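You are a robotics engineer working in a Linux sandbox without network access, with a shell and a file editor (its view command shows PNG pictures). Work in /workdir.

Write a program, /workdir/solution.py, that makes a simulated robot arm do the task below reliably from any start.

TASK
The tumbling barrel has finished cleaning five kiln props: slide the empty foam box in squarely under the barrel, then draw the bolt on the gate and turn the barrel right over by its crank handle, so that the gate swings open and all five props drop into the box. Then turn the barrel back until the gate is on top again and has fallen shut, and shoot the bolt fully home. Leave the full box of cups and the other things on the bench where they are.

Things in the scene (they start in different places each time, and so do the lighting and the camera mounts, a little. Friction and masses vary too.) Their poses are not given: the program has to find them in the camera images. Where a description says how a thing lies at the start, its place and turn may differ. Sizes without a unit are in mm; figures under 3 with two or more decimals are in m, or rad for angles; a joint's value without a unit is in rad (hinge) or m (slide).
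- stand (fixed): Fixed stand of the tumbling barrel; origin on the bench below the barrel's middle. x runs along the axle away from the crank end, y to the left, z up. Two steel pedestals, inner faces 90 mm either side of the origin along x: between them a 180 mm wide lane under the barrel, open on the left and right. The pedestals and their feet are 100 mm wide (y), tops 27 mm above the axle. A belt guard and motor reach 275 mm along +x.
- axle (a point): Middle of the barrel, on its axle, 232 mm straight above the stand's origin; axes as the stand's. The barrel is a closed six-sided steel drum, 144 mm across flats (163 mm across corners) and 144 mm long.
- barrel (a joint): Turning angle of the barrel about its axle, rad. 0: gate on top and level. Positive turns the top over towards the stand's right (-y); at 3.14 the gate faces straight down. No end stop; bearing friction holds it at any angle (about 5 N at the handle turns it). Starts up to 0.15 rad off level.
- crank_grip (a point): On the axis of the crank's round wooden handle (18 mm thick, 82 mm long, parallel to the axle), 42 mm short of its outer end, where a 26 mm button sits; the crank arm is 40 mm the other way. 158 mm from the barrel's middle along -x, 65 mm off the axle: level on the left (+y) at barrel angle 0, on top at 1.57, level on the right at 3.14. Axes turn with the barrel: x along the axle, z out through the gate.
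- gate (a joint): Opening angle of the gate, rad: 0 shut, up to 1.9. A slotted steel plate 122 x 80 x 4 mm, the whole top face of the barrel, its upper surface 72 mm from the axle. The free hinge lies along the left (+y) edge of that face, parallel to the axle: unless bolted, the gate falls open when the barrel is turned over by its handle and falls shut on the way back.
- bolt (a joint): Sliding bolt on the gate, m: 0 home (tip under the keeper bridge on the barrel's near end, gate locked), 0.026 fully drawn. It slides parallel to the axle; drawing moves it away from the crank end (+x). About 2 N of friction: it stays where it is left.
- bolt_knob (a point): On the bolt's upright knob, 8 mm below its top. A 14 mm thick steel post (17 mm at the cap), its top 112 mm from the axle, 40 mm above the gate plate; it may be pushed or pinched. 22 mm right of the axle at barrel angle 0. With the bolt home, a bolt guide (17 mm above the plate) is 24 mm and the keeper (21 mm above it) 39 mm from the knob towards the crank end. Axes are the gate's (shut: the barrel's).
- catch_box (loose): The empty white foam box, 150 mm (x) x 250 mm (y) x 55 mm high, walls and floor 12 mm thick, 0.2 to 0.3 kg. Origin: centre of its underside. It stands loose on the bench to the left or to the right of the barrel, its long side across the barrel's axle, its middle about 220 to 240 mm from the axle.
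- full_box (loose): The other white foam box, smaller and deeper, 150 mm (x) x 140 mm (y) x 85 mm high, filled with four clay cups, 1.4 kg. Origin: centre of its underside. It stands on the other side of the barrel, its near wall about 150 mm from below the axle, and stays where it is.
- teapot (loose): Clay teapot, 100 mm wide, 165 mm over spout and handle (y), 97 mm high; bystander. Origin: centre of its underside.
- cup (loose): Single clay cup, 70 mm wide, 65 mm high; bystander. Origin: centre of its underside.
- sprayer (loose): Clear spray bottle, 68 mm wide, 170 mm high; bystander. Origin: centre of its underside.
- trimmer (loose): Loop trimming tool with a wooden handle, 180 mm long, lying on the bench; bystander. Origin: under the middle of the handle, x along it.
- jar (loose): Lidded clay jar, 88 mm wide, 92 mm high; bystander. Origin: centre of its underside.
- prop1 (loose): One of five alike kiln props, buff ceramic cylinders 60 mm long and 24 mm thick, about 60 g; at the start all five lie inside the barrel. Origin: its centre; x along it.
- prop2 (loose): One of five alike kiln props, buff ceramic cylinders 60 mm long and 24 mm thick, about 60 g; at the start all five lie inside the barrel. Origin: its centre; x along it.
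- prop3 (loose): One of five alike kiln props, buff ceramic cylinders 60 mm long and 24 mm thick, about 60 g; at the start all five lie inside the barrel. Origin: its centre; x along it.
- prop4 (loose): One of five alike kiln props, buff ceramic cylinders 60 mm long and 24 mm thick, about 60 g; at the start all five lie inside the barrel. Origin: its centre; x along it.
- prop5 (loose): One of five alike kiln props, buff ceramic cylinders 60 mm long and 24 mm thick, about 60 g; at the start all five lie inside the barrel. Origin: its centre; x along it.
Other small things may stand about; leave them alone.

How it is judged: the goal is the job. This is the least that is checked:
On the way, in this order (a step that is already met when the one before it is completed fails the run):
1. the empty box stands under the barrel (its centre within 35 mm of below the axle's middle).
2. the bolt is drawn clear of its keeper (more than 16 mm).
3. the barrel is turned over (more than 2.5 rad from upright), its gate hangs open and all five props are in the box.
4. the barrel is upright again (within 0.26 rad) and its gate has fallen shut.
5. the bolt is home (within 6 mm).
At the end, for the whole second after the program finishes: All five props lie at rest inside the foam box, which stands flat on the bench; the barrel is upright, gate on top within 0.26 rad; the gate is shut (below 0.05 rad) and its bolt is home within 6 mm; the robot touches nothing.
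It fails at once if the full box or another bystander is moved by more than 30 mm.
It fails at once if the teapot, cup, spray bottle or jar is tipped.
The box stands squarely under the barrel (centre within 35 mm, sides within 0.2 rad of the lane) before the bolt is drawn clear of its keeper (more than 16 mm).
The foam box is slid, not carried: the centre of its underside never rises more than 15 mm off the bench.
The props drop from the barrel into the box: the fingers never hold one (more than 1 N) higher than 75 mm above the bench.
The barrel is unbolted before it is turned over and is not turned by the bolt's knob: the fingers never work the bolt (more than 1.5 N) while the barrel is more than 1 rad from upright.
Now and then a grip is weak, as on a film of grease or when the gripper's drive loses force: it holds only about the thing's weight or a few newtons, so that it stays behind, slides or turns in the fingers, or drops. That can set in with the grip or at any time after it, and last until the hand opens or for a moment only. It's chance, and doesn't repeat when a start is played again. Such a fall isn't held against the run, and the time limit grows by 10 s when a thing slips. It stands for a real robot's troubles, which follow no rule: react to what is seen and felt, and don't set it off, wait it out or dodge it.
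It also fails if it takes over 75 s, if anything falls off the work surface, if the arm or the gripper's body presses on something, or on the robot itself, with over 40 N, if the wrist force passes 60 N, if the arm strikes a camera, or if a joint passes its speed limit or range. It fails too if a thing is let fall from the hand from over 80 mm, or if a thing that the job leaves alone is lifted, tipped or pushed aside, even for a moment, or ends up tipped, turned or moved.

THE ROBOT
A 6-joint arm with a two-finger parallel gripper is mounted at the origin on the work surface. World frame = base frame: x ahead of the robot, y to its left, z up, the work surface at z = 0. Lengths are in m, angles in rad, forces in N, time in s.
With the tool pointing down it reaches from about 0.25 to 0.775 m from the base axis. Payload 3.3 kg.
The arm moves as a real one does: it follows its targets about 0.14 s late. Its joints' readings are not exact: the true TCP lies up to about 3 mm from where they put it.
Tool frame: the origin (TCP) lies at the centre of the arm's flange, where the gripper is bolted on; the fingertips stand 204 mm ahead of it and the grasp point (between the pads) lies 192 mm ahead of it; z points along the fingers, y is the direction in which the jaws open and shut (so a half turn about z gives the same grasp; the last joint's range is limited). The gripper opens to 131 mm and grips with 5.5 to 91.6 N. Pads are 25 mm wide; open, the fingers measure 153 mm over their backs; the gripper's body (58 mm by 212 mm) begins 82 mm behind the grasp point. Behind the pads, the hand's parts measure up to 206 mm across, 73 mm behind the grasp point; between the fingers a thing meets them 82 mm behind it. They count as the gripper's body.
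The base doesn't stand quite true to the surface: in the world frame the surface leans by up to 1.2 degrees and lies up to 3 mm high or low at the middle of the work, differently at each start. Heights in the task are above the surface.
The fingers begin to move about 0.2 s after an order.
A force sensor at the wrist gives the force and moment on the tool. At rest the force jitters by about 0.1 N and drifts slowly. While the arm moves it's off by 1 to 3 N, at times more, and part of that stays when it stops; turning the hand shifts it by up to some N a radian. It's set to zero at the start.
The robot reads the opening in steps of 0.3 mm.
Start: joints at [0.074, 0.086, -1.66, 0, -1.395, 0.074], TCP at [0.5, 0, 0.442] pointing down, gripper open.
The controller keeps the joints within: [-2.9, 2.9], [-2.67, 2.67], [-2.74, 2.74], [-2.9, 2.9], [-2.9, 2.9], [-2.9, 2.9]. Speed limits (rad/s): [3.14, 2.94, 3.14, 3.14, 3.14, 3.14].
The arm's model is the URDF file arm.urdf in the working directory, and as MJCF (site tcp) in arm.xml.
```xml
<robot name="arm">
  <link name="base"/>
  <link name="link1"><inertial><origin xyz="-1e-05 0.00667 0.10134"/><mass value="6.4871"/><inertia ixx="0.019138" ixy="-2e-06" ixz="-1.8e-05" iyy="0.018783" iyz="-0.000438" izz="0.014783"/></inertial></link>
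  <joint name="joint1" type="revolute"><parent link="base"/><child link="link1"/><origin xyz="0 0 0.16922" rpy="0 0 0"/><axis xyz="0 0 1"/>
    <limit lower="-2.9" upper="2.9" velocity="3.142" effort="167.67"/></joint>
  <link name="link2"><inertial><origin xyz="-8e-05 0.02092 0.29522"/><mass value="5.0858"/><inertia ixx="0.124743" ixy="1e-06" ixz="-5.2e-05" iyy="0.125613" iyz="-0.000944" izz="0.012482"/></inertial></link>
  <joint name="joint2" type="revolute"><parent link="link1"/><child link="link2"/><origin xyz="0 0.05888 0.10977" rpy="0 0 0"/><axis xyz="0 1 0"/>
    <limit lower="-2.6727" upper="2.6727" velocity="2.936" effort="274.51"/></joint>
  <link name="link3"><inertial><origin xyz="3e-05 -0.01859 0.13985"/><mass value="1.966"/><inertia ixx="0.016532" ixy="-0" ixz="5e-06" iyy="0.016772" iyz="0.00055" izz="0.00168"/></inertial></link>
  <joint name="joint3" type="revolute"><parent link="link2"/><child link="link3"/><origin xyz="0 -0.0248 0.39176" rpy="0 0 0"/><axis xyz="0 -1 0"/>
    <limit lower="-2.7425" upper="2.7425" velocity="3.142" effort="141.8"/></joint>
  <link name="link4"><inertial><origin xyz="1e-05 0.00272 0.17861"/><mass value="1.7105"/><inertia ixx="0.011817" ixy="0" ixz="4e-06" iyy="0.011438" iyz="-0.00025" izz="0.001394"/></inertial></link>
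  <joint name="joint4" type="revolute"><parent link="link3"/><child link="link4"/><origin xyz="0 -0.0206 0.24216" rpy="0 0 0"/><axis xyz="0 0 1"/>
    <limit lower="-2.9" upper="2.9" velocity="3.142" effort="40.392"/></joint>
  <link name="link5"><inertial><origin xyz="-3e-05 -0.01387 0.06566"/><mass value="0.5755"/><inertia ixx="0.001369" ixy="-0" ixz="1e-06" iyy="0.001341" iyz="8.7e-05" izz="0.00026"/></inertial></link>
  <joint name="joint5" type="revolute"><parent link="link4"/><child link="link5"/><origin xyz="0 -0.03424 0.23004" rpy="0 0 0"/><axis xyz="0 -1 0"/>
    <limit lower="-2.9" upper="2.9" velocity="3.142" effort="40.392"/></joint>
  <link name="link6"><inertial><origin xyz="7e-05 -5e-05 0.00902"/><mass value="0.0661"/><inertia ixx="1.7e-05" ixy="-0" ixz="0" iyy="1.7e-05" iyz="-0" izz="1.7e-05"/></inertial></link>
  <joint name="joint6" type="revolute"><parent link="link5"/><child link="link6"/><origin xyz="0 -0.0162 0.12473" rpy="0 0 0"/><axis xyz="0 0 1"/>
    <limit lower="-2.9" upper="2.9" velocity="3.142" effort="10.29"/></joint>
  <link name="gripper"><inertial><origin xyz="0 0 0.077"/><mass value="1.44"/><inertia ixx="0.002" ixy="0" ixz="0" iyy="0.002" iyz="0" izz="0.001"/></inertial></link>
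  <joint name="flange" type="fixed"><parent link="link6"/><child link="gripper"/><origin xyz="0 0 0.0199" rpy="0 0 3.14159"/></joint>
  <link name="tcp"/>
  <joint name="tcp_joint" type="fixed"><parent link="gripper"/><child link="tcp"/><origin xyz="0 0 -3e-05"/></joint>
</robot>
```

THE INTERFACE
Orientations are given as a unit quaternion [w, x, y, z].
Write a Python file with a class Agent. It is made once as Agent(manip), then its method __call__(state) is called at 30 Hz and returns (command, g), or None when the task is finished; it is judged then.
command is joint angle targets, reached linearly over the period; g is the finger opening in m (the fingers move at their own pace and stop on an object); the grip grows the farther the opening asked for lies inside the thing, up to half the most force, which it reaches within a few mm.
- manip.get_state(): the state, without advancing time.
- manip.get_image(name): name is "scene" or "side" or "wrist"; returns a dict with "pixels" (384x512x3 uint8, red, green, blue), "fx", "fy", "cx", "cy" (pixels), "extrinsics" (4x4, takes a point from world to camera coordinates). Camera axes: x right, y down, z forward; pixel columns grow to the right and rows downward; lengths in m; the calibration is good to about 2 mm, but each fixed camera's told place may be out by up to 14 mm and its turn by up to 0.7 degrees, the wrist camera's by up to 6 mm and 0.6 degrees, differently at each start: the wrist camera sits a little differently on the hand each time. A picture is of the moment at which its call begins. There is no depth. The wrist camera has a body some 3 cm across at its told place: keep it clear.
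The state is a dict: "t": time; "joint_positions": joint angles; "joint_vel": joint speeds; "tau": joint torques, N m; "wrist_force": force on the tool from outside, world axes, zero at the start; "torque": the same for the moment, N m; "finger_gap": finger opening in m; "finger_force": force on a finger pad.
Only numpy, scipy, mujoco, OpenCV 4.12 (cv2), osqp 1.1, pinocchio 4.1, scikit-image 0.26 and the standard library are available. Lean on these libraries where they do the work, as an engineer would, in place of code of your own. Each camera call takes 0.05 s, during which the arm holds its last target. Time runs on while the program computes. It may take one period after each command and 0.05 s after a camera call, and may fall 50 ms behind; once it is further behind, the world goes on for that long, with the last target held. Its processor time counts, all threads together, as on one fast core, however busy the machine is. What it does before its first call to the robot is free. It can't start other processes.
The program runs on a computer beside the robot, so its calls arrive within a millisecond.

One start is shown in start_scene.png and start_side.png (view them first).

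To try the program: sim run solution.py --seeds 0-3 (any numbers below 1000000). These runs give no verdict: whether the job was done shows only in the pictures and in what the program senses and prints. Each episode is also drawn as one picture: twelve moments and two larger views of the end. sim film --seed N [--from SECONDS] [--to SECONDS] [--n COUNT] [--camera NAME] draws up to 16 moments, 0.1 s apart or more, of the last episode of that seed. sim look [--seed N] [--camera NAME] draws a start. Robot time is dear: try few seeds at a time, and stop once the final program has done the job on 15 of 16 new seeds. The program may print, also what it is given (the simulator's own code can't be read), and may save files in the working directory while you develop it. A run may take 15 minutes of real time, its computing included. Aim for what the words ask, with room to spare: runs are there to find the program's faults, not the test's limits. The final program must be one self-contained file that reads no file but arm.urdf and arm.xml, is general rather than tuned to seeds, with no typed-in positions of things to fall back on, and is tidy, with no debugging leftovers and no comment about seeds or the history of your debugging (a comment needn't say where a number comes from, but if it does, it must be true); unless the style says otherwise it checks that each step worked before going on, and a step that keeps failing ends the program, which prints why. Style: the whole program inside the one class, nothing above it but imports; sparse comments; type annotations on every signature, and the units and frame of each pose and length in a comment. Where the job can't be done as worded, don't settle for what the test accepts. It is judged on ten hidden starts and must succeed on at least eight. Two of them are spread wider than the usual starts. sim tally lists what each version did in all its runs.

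View /workdir/start_scene.png

View /workdir/start_side.png

```bash
cd /workdir; ls -la; cat arm.xml; sim --help; nproc; python -V
```

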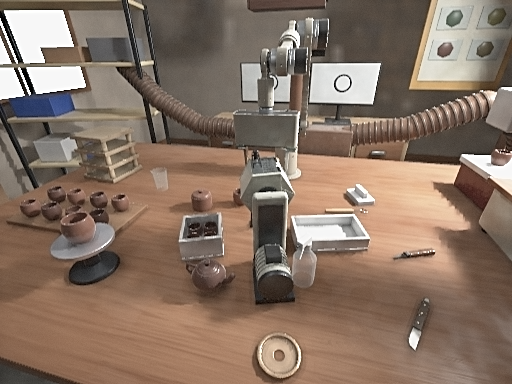

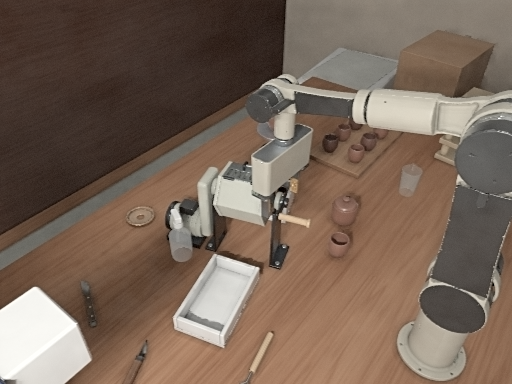

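```text
total 584
drwxr-xr-x  3 agent agent   4096 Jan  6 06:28 .
drwxr-xr-x 23 root  root    4096 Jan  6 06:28 ..
-rw-r--r--  1 agent agent   3050 Jan  1  1970 arm.urdf
-rw-r--r--  1 agent agent   2086 Jan  1  1970 arm.xml
drwxr-xr-x  2 agent agent   4096 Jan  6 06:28 pics
-rw-r--r--  1 agent agent 299647 Jan  1  1970 start_scene.png
-rw-r--r--  1 agent agent 271437 Jan  1  1970 start_side.png
<mujoco model="arm">
  <compiler angle="radian" eulerseq="XYZ"/>
  <worldbody>
    <body name="link1" pos="0 0 0.16922" euler="0 0 0">
      <joint name="joint1" axis="0 0 1" range="-2.9 2.9" armature="4.3"/>
      <inertial pos="-1e-05 0.00667 0.10134" mass="6.4871" fullinertia="0.019138 0.018783 0.014783 -2e-06 -1.8e-05 -0.000438"/>
      <body name="link2" pos="0 0.05888 0.10977" euler="0 0 0">
        <joint name="joint2" axis="0 1 0" range="-2.6727 2.6727" armature="11.4"/>
        <inertial pos="-8e-05 0.02092 0.29522" mass="5.0858" fullinertia="0.124743 0.125613 0.012482 1e-06 -5.2e-05 -0.000944"/>
        <body name="link3" pos="0 -0.0248 0.39176" euler="0 0 0">
          <joint name="joint3" axis="0 -1 0" range="-2.7425 2.7425" armature="3.92"/>
          <inertial pos="3e-05 -0.01859 0.13985" mass="1.966" fullinertia="0.016532 0.016772 0.00168 -0 5e-06 0.00055"/>
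          <body name="link4" pos="0 -0.0206 0.24216" euler="0 0 0">
            <joint name="joint4" axis="0 0 1" range="-2.9 2.9" armature="0.588"/>
            <inertial pos="1e-05 0.00272 0.17861" mass="1.7105" fullinertia="0.011817 0.011438 0.001394 0 4e-06 -0.00025"/>
            <body name="link5" pos="0 -0.03424 0.23004" euler="0 0 0">
              <joint name="joint5" axis="0 -1 0" range="-2.9 2.9" armature="0.346"/>
              <inertial pos="-3e-05 -0.01387 0.06566" mass="0.5755" fullinertia="0.001369 0.001341 0.00026 -0 1e-06 8.7e-05"/>
              <body name="link6" pos="0 -0.0162 0.12473" euler="0 0 0">
                <joint name="joint6" axis="0 0 1" range="-2.9 2.9" armature="0.0303"/>
                <inertial pos="7e-05 -5e-05 0.00902" mass="0.0661" fullinertia="1.7e-05 1.7e-05 1.7e-05 -0 0 -0"/>
                <body name="gripper" pos="0 0 0.0199" euler="0 0 3.14159">
                  <inertial pos="0 0 0.077" mass="1.44" diaginertia="0.002 0.002 0.001"/>
                  <site name="tcp" pos="0 0 -3e-05"/>
                </body>
              </body>
            </body>
          </body>
        </body>
      </body>
    </body>
  </worldbody>
</mujoco>usage: sim [-h] {run,look,film,tally} ...

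positional arguments:
  {run,look,film,tally}

options:
  -h, --help            show this help message and exit
4
Python 3.13.15
```

```bash
cd /workdir; sim run --help; sim look --help; sim film --help; sim tally; for s in 0 1 2 3; do sim look --seed $s; done; ls pics
```

```text
usage: sim run [-h] [--seeds SEEDS] [--film] program

positional arguments:
  program

options:
  -h, --help     show this help message and exit
  --seeds SEEDS
  --film
usage: sim look [-h] [--seed SEED] [--camera CAMERA]

options:
  -h, --help       show this help message and exit
  --seed SEED
  --camera CAMERA
usage: sim film [-h] [--seed SEED] [--from START] [--to STOP] [--n N]
                [--camera CAMERA]

options:
  -h, --help       show this help message and exit
  --seed SEED
  --from START
  --to STOP
  --n N
  --camera CAMERA
no runs yet
picture: /workdir/pics/look_1.png
picture: /workdir/pics/look_2.png
picture: /workdir/pics/look_3.png
picture: /workdir/pics/look_4.png
look_1.png
look_2.png
look_3.png
look_4.png
```

View /workdir/pics/look_1.png

View /workdir/pics/look_2.png

View /workdir/pics/look_3.png

View /workdir/pics/look_4.png

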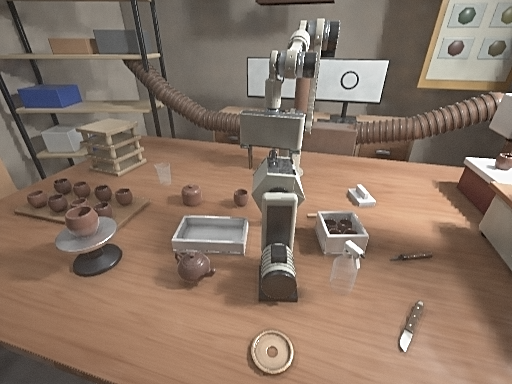

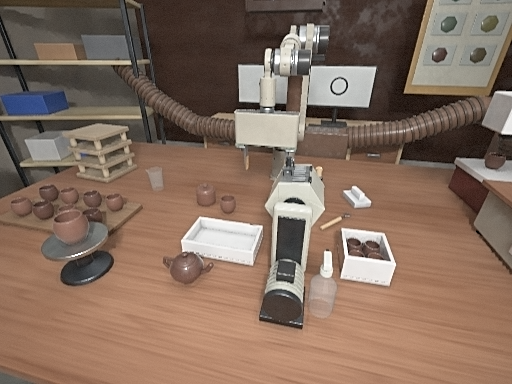

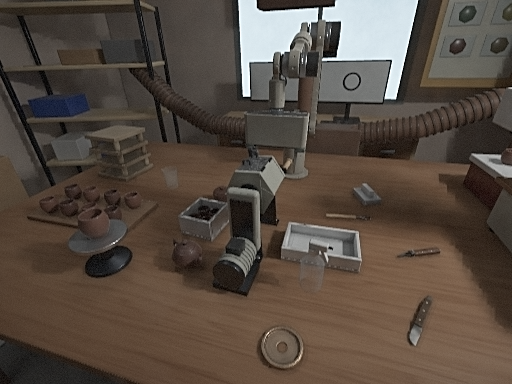

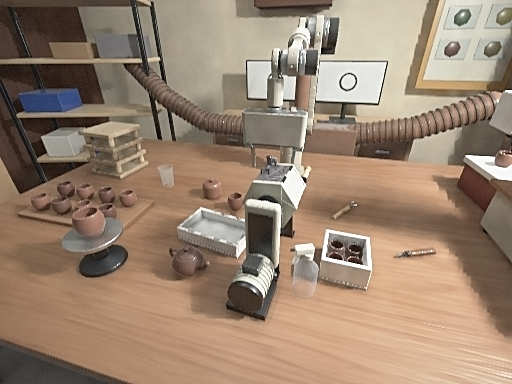

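```bash
mkdir -p /workdir/dev /workdir/data; cd /workdir; cat > dev/probe0.py <<'E'
import numpy as np, pickle, time
class Agent:
    def __init__(s, manip):
        s.m=manip
    def __call__(s, st):
        d={n:s.m.get_image(n) for n in ("scene","side","wrist")}
        d['st']=st
        for n in ("scene","side","wrist"):
            print(n,{k:v for k,v in d[n].items() if k!='pixels'}, np.linalg.inv(d[n]['extrinsics']).round(4))
        print(st)
        pickle.dump(d,open(f'data/p0_{time.time():.0f}.pkl','wb'))
        return None
E
sim run dev/probe0.py --seeds 0; ls data pics
```

```text
seed 0: ran (1.45 s)
  peaks (forces smoothed over 0.04 s; joint_speed as a share of its limit): {'wrist_N': 0.01, 'joint_speed': 0.0}
  printed:
    scene {'fx': 257.25110925883456, 'fy': 257.25110925883456, 'cx': 255.46211117074137, 'cy': 191.03090295491253, 'extrinsics': array([[-0.26652896,  0.96352392,  0.02416565,  0.17729234],
           [ 0.47212241,  0.15237448, -0.86826404, -0.09155335],
           [-0.8402754 , -0.22000837, -0.49551344,  1.47457908],
           [ 0.        ,  0.        ,  0.        ,  1.        ]])} [[-0.2665  0.4721 -0.8403  1.3295]
     [ 0.9635  0.1524 -0.22    0.1675]
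     [ 0.0242 -0.8683 -0.4955  0.6469]
     [ 0.      0.      0.      1.    ]]
    side {'fx': 439.0063561578175, 'fy': 439.0063561578175, 'cx': 253.77454078328702, 'cy': 191.45383730019472, 'extrinsics': array([[-0.78802131, -0.61556285,  0.01023695,  0.44424627],
           [-0.39914326,  0.49816768, -0.76974907,  0.40506295],
           [ 0.46872921, -0.61066468, -0.63826451,  1.11659338],
           [ 0.        ,  0.        ,  0.        ,  1.        ]])} [[-0.788  -0.3991  0.4687 -0.0116]
     [-0.6156  0.4982 -0.6107  0.7535]
     [ 0.0102 -0.7697 -0.6383  1.0199]
     [ 0.      0.      0.      1.    ]]
    wrist {'fx': 307.47811933299164, 'fy': 307.47811933299164, 'cx': 255.57296396198984, 'cy': 192.39677751815964, 'extrinsics': array([[ 6.66836813e-04, -9.99999650e-01,  5.04960580e-04,
             1.86684632e-02],
           [-9.69887404e-01, -5.23772056e-04,  2.43553176e-01,
             4.53238107e-01],
           [-2.43552826e-01, -6.52165129e-04, -9.69887414e-01,
             5.48712195e-01],
           [ 0.00000000e+00,  0.00000000e+00,  0.00000000e+00,
             1.00000000e+00]])} [[ 7.000e-04 -9.699e-01 -2.436e-01  5.732e-01]
     [-1.000e+00 -5.000e-04 -7.000e-04  1.930e-02]
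     [ 5.000e-04  2.436e-01 -9.699e-01  4.218e-01]
     [ 0.000e+00  0.000e+00  0.000e+00  1.000e+00]]
    {'t': 0.0, 'joint_positions': array([ 7.39999458e-02,  8.64910953e-02, -1.66077808e+00,  1.19203032e-04,
           -1.39519794e+00,  7.39847854e-02]), 'joint_vel': array([ 3.15768717e-04, -1.70114258e-04, -6.09832095e-04, -1.60127060e-04,
           -4.87176152e-04, -6.83103966e-05]), 'tau': array([-2.43354346e-01, -2.84163852e+01,  2.30163436e+01, -1.01431302e+00,
           -1.73492034e-02,  3.45839875e-03]), 'wrist_force': array([0., 0., 0.]), 'torque': array([-4.26050118e-05, -5.99466128e-04,  3.62623295e-04]), 'finger_force': 0.0, 'finger_gap': 0.131274}
1 run
data:
p0_1799216953.pkl

pics:
look_1.png
look_2.png
look_3.png
look_4.png
```

```bash
cd /workdir; cat > dev/v0.py <<'E'
import pickle,glob,cv2,numpy as np,mujoco
d=pickle.load(open(glob.glob('data/p0*')[0],'rb'))
im=np.vstack([cv2.resize(d[n]['pixels'],None,fx=2,fy=2,interpolation=cv2.INTER_CUBIC) for n in('wrist','side')])
cv2.imwrite('pics/a.png',im[...,::-1])
m=mujoco.MjModel.from_xml_path('arm.xml');D=mujoco.MjData(m);D.qpos[:]=d['st']['joint_positions'];mujoco.mj_kinematics(m,D)
T=np.eye(4);T[:3,:3]=D.site_xmat[0].reshape(3,3);T[:3,3]=D.site_xpos[0];print(T.round(4))
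print((np.linalg.inv(T)@np.linalg.inv(d['wrist']['extrinsics'])).round(4))
E
python dev/v0.py
```

View /workdir/pics/a.png

```text
[[ 1.000e+00 -0.000e+00 -9.000e-04  4.999e-01]
 [-0.000e+00 -1.000e+00  1.000e-04  0.000e+00]
 [-9.000e-04 -1.000e-04 -1.000e+00  4.418e-01]
 [ 0.000e+00  0.000e+00  0.000e+00  1.000e+00]]
[[ 7.000e-04 -9.701e-01 -2.427e-01  7.330e-02]
 [ 1.000e+00  5.000e-04  7.000e-04 -1.920e-02]
 [-6.000e-04 -2.427e-01  9.701e-01  1.990e-02]
 [ 0.000e+00  0.000e+00  0.000e+00  1.000e+00]]
```

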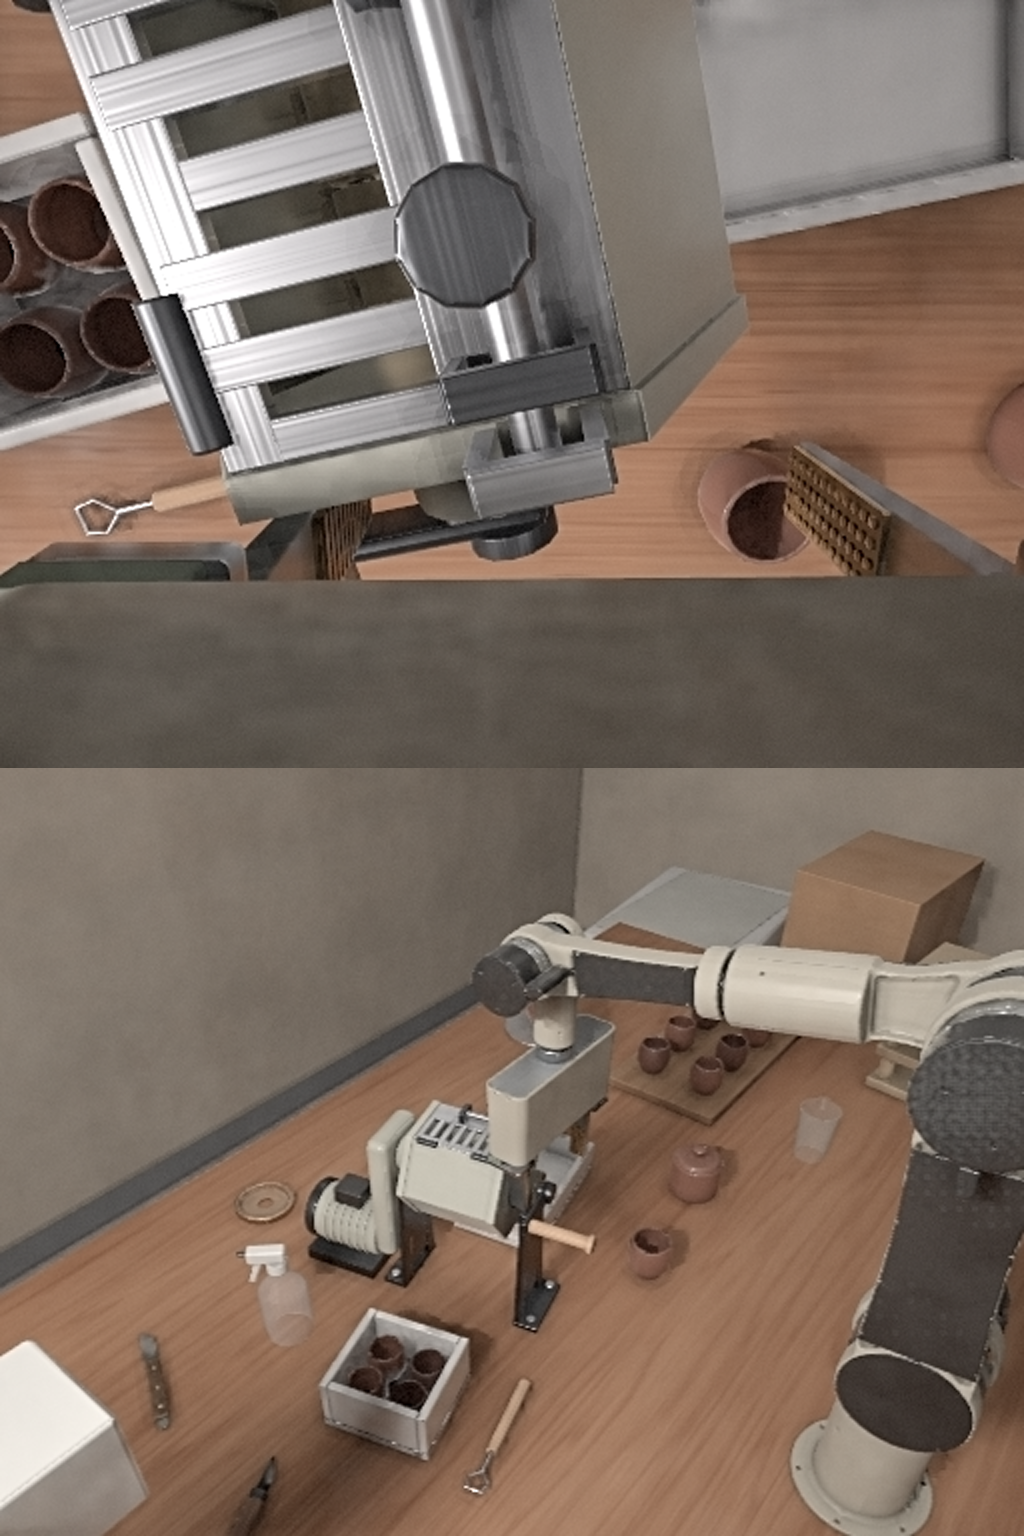

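```bash
cd /workdir; cat > dev/probe1.py <<'E'
import numpy as np, pickle, time, mujoco
from scipy.spatial.transform import Rotation as Rot
class Agent:
    def __init__(s, manip):
        s.manip=manip
        s.m=mujoco.MjModel.from_xml_path('arm.xml'); s.d=mujoco.MjData(s.m)
        s.gen=None; s.g=0.131; s.log=[]
    def fk(s,q):
        s.d.qpos[:]=q; mujoco.mj_kinematics(s.m,s.d); mujoco.mj_comPos(s.m,s.d)
        return s.d.site_xpos[0].copy(), s.d.site_xmat[0].reshape(3,3).copy()
    def ik(s,p,R,q):
        q=q.copy();J=np.zeros((6,6))
        for i in range(20):
            p0,R0=s.fk(q); e=np.r_[p-p0,Rot.from_matrix(R@R0.T).as_rotvec()]
            if np.linalg.norm(e)<1e-5: break
            mujoco.mj_jacSite(s.m,s.d,J[:3],J[3:],0)
            q+=J.T@np.linalg.solve(J@J.T+1e-5*np.eye(6),e)
        return q
    def move(s,p,R,T):
        p0,R0=s.fk(s.q); rv=Rot.from_matrix(R@R0.T).as_rotvec(); n=int(T*30)
        for i in range(1,n+1):
            u=i/n;u=u**3*(10-15*u+6*u*u)
            s.q=s.ik(p0+u*(np.array(p)-p0),Rot.from_rotvec(rv*u).as_matrix()@R0,s.q); yield
    def snap(s,all=False):
        for i in range(10): yield
        d={n:s.manip.get_image(n) for n in (("wrist","scene","side") if all else ("wrist",))}
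        d['st']=s.manip.get_state(); d['cmd']=s.q.copy(); s.log.append(d)
    def run(s):
        def R(yaw,roll=0): return Rot.from_euler('x',roll).as_matrix()@Rot.from_euler('z',yaw).as_matrix()@np.diag([1,-1,-1.])
        yield from s.move([.5,0,.58],R(0),.8); yield from s.snap()
        yield from s.move([.56,0,.72],R(0),.8); yield from s.snap(True)
        s.g=0.03
        yield from s.move([.58,.2,.62],R(1.57,-.2),1.5); yield from s.snap()
        yield from s.move([.55,0,.59],R(0),1.5); yield from s.snap()
        s.g=0.06
        yield from s.move([.58,-.2,.62],R(-1.57,.2),1.5); yield from s.snap(True)
        pickle.dump(s.log,open(f'data/p1_{time.time():.0f}.pkl','wb'))
    def __call__(s, st):
        if s.gen is None: s.q=np.array(st['joint_positions']); s.gen=s.run()
        try: next(s.gen)
        except StopIteration: return None
        return s.q,s.g
E
sim run dev/probe1.py --seeds 0-3; ls data
cat > dev/v1.py <<'E'
import pickle,glob,cv2,numpy as np
for k,f in enumerate(sorted(glob.glob('data/p1*'))):
    L=pickle.load(open(f,'rb'))
    ims=[d['wrist']['pixels'] for d in L]+[L[1]['side']['pixels']]
    cv2.imwrite(f'pics/s{k}.png',np.vstack([np.hstack(ims[:3]),np.hstack(ims[3:])])[...,::-1])
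E
python dev/v1.py
```

```text
seed 0: ran (9.52 s)
  peaks (forces smoothed over 0.04 s; joint_speed as a share of its limit): {'wrist_N': 1.99, 'joint_speed': 0.49}
seed 1: ran (9.52 s)
  peaks (forces smoothed over 0.04 s; joint_speed as a share of its limit): {'wrist_N': 2.04, 'joint_speed': 0.49}
seed 2: ran (9.52 s)
  peaks (forces smoothed over 0.04 s; joint_speed as a share of its limit): {'wrist_N': 1.97, 'joint_speed': 0.49}
seed 3: ran (9.52 s)
  peaks (forces smoothed over 0.04 s; joint_speed as a share of its limit): {'wrist_N': 2.03, 'joint_speed': 0.49}
seed 0 drawn, picture: /workdir/pics/film_5_0.png
seed 1 drawn, picture: /workdir/pics/film_5_1.png
seed 2 drawn, picture: /workdir/pics/film_5_2.png
seed 3 drawn, picture: /workdir/pics/film_5_3.png
4 run
p0_1799216953.pkl
p1_1799217086.pkl
p1_1799217087.pkl
```

View /workdir/pics/s0.png

View /workdir/pics/s1.png

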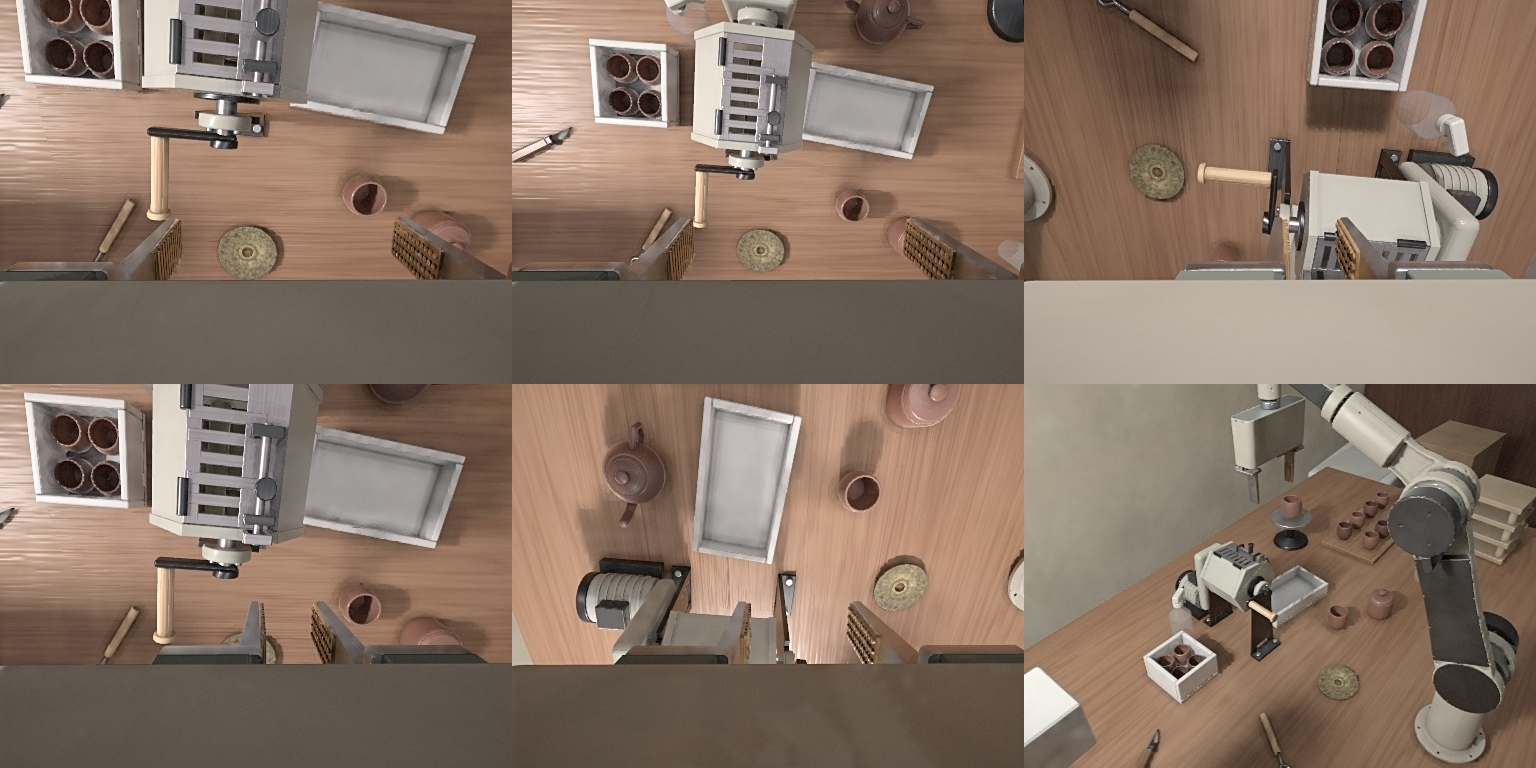

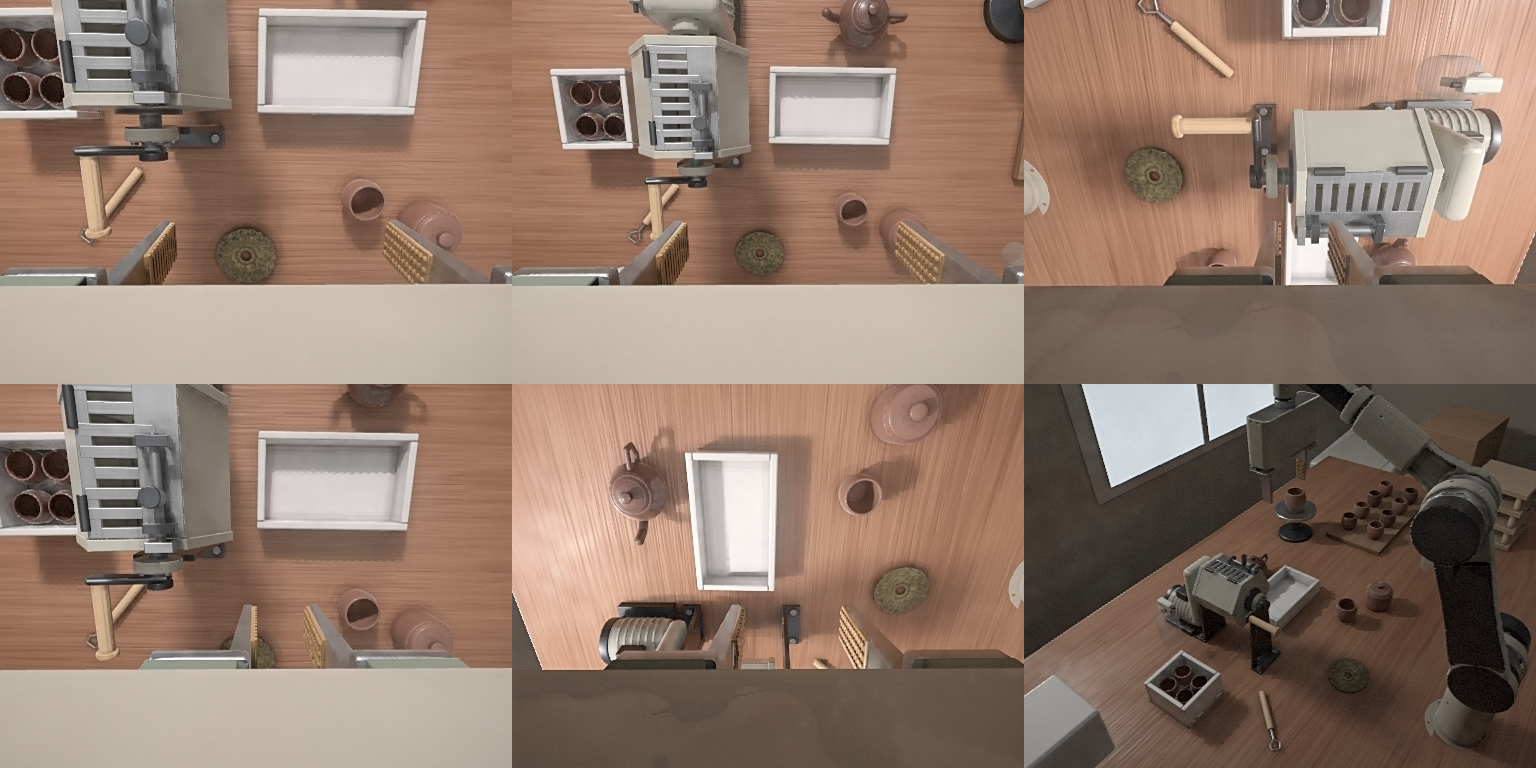

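```bash
cd /workdir; cat > dev/v2.py <<'E'
import pickle,glob,cv2,numpy as np
F=sorted(glob.glob('data/p1*'))
A=pickle.load(open(F[0],'rb'));B=pickle.load(open(F[1],'rb'))
def z(d,x0,y0,w,h,k): return cv2.resize(d['wrist']['pixels'][y0:y0+h,x0:x0+w],None,fx=k,fy=k,interpolation=cv2.INTER_CUBIC)
cv2.imwrite('pics/a.png',np.hstack([z(A[1],160,0,160,240,5),z(B[1],100,10,160,240,5)])[...,::-1])
cv2.imwrite('pics/b.png',np.hstack([z(A[3],130,0,200,270,4),z(B[3],40,0,200,270,4)])[...,::-1])
cv2.imwrite('pics/c.png',z(B[2],130,70,370,210,4)[...,::-1])
E
python dev/v2.py
```

View /workdir/pics/a.png

View /workdir/pics/b.png

View /workdir/pics/c.png

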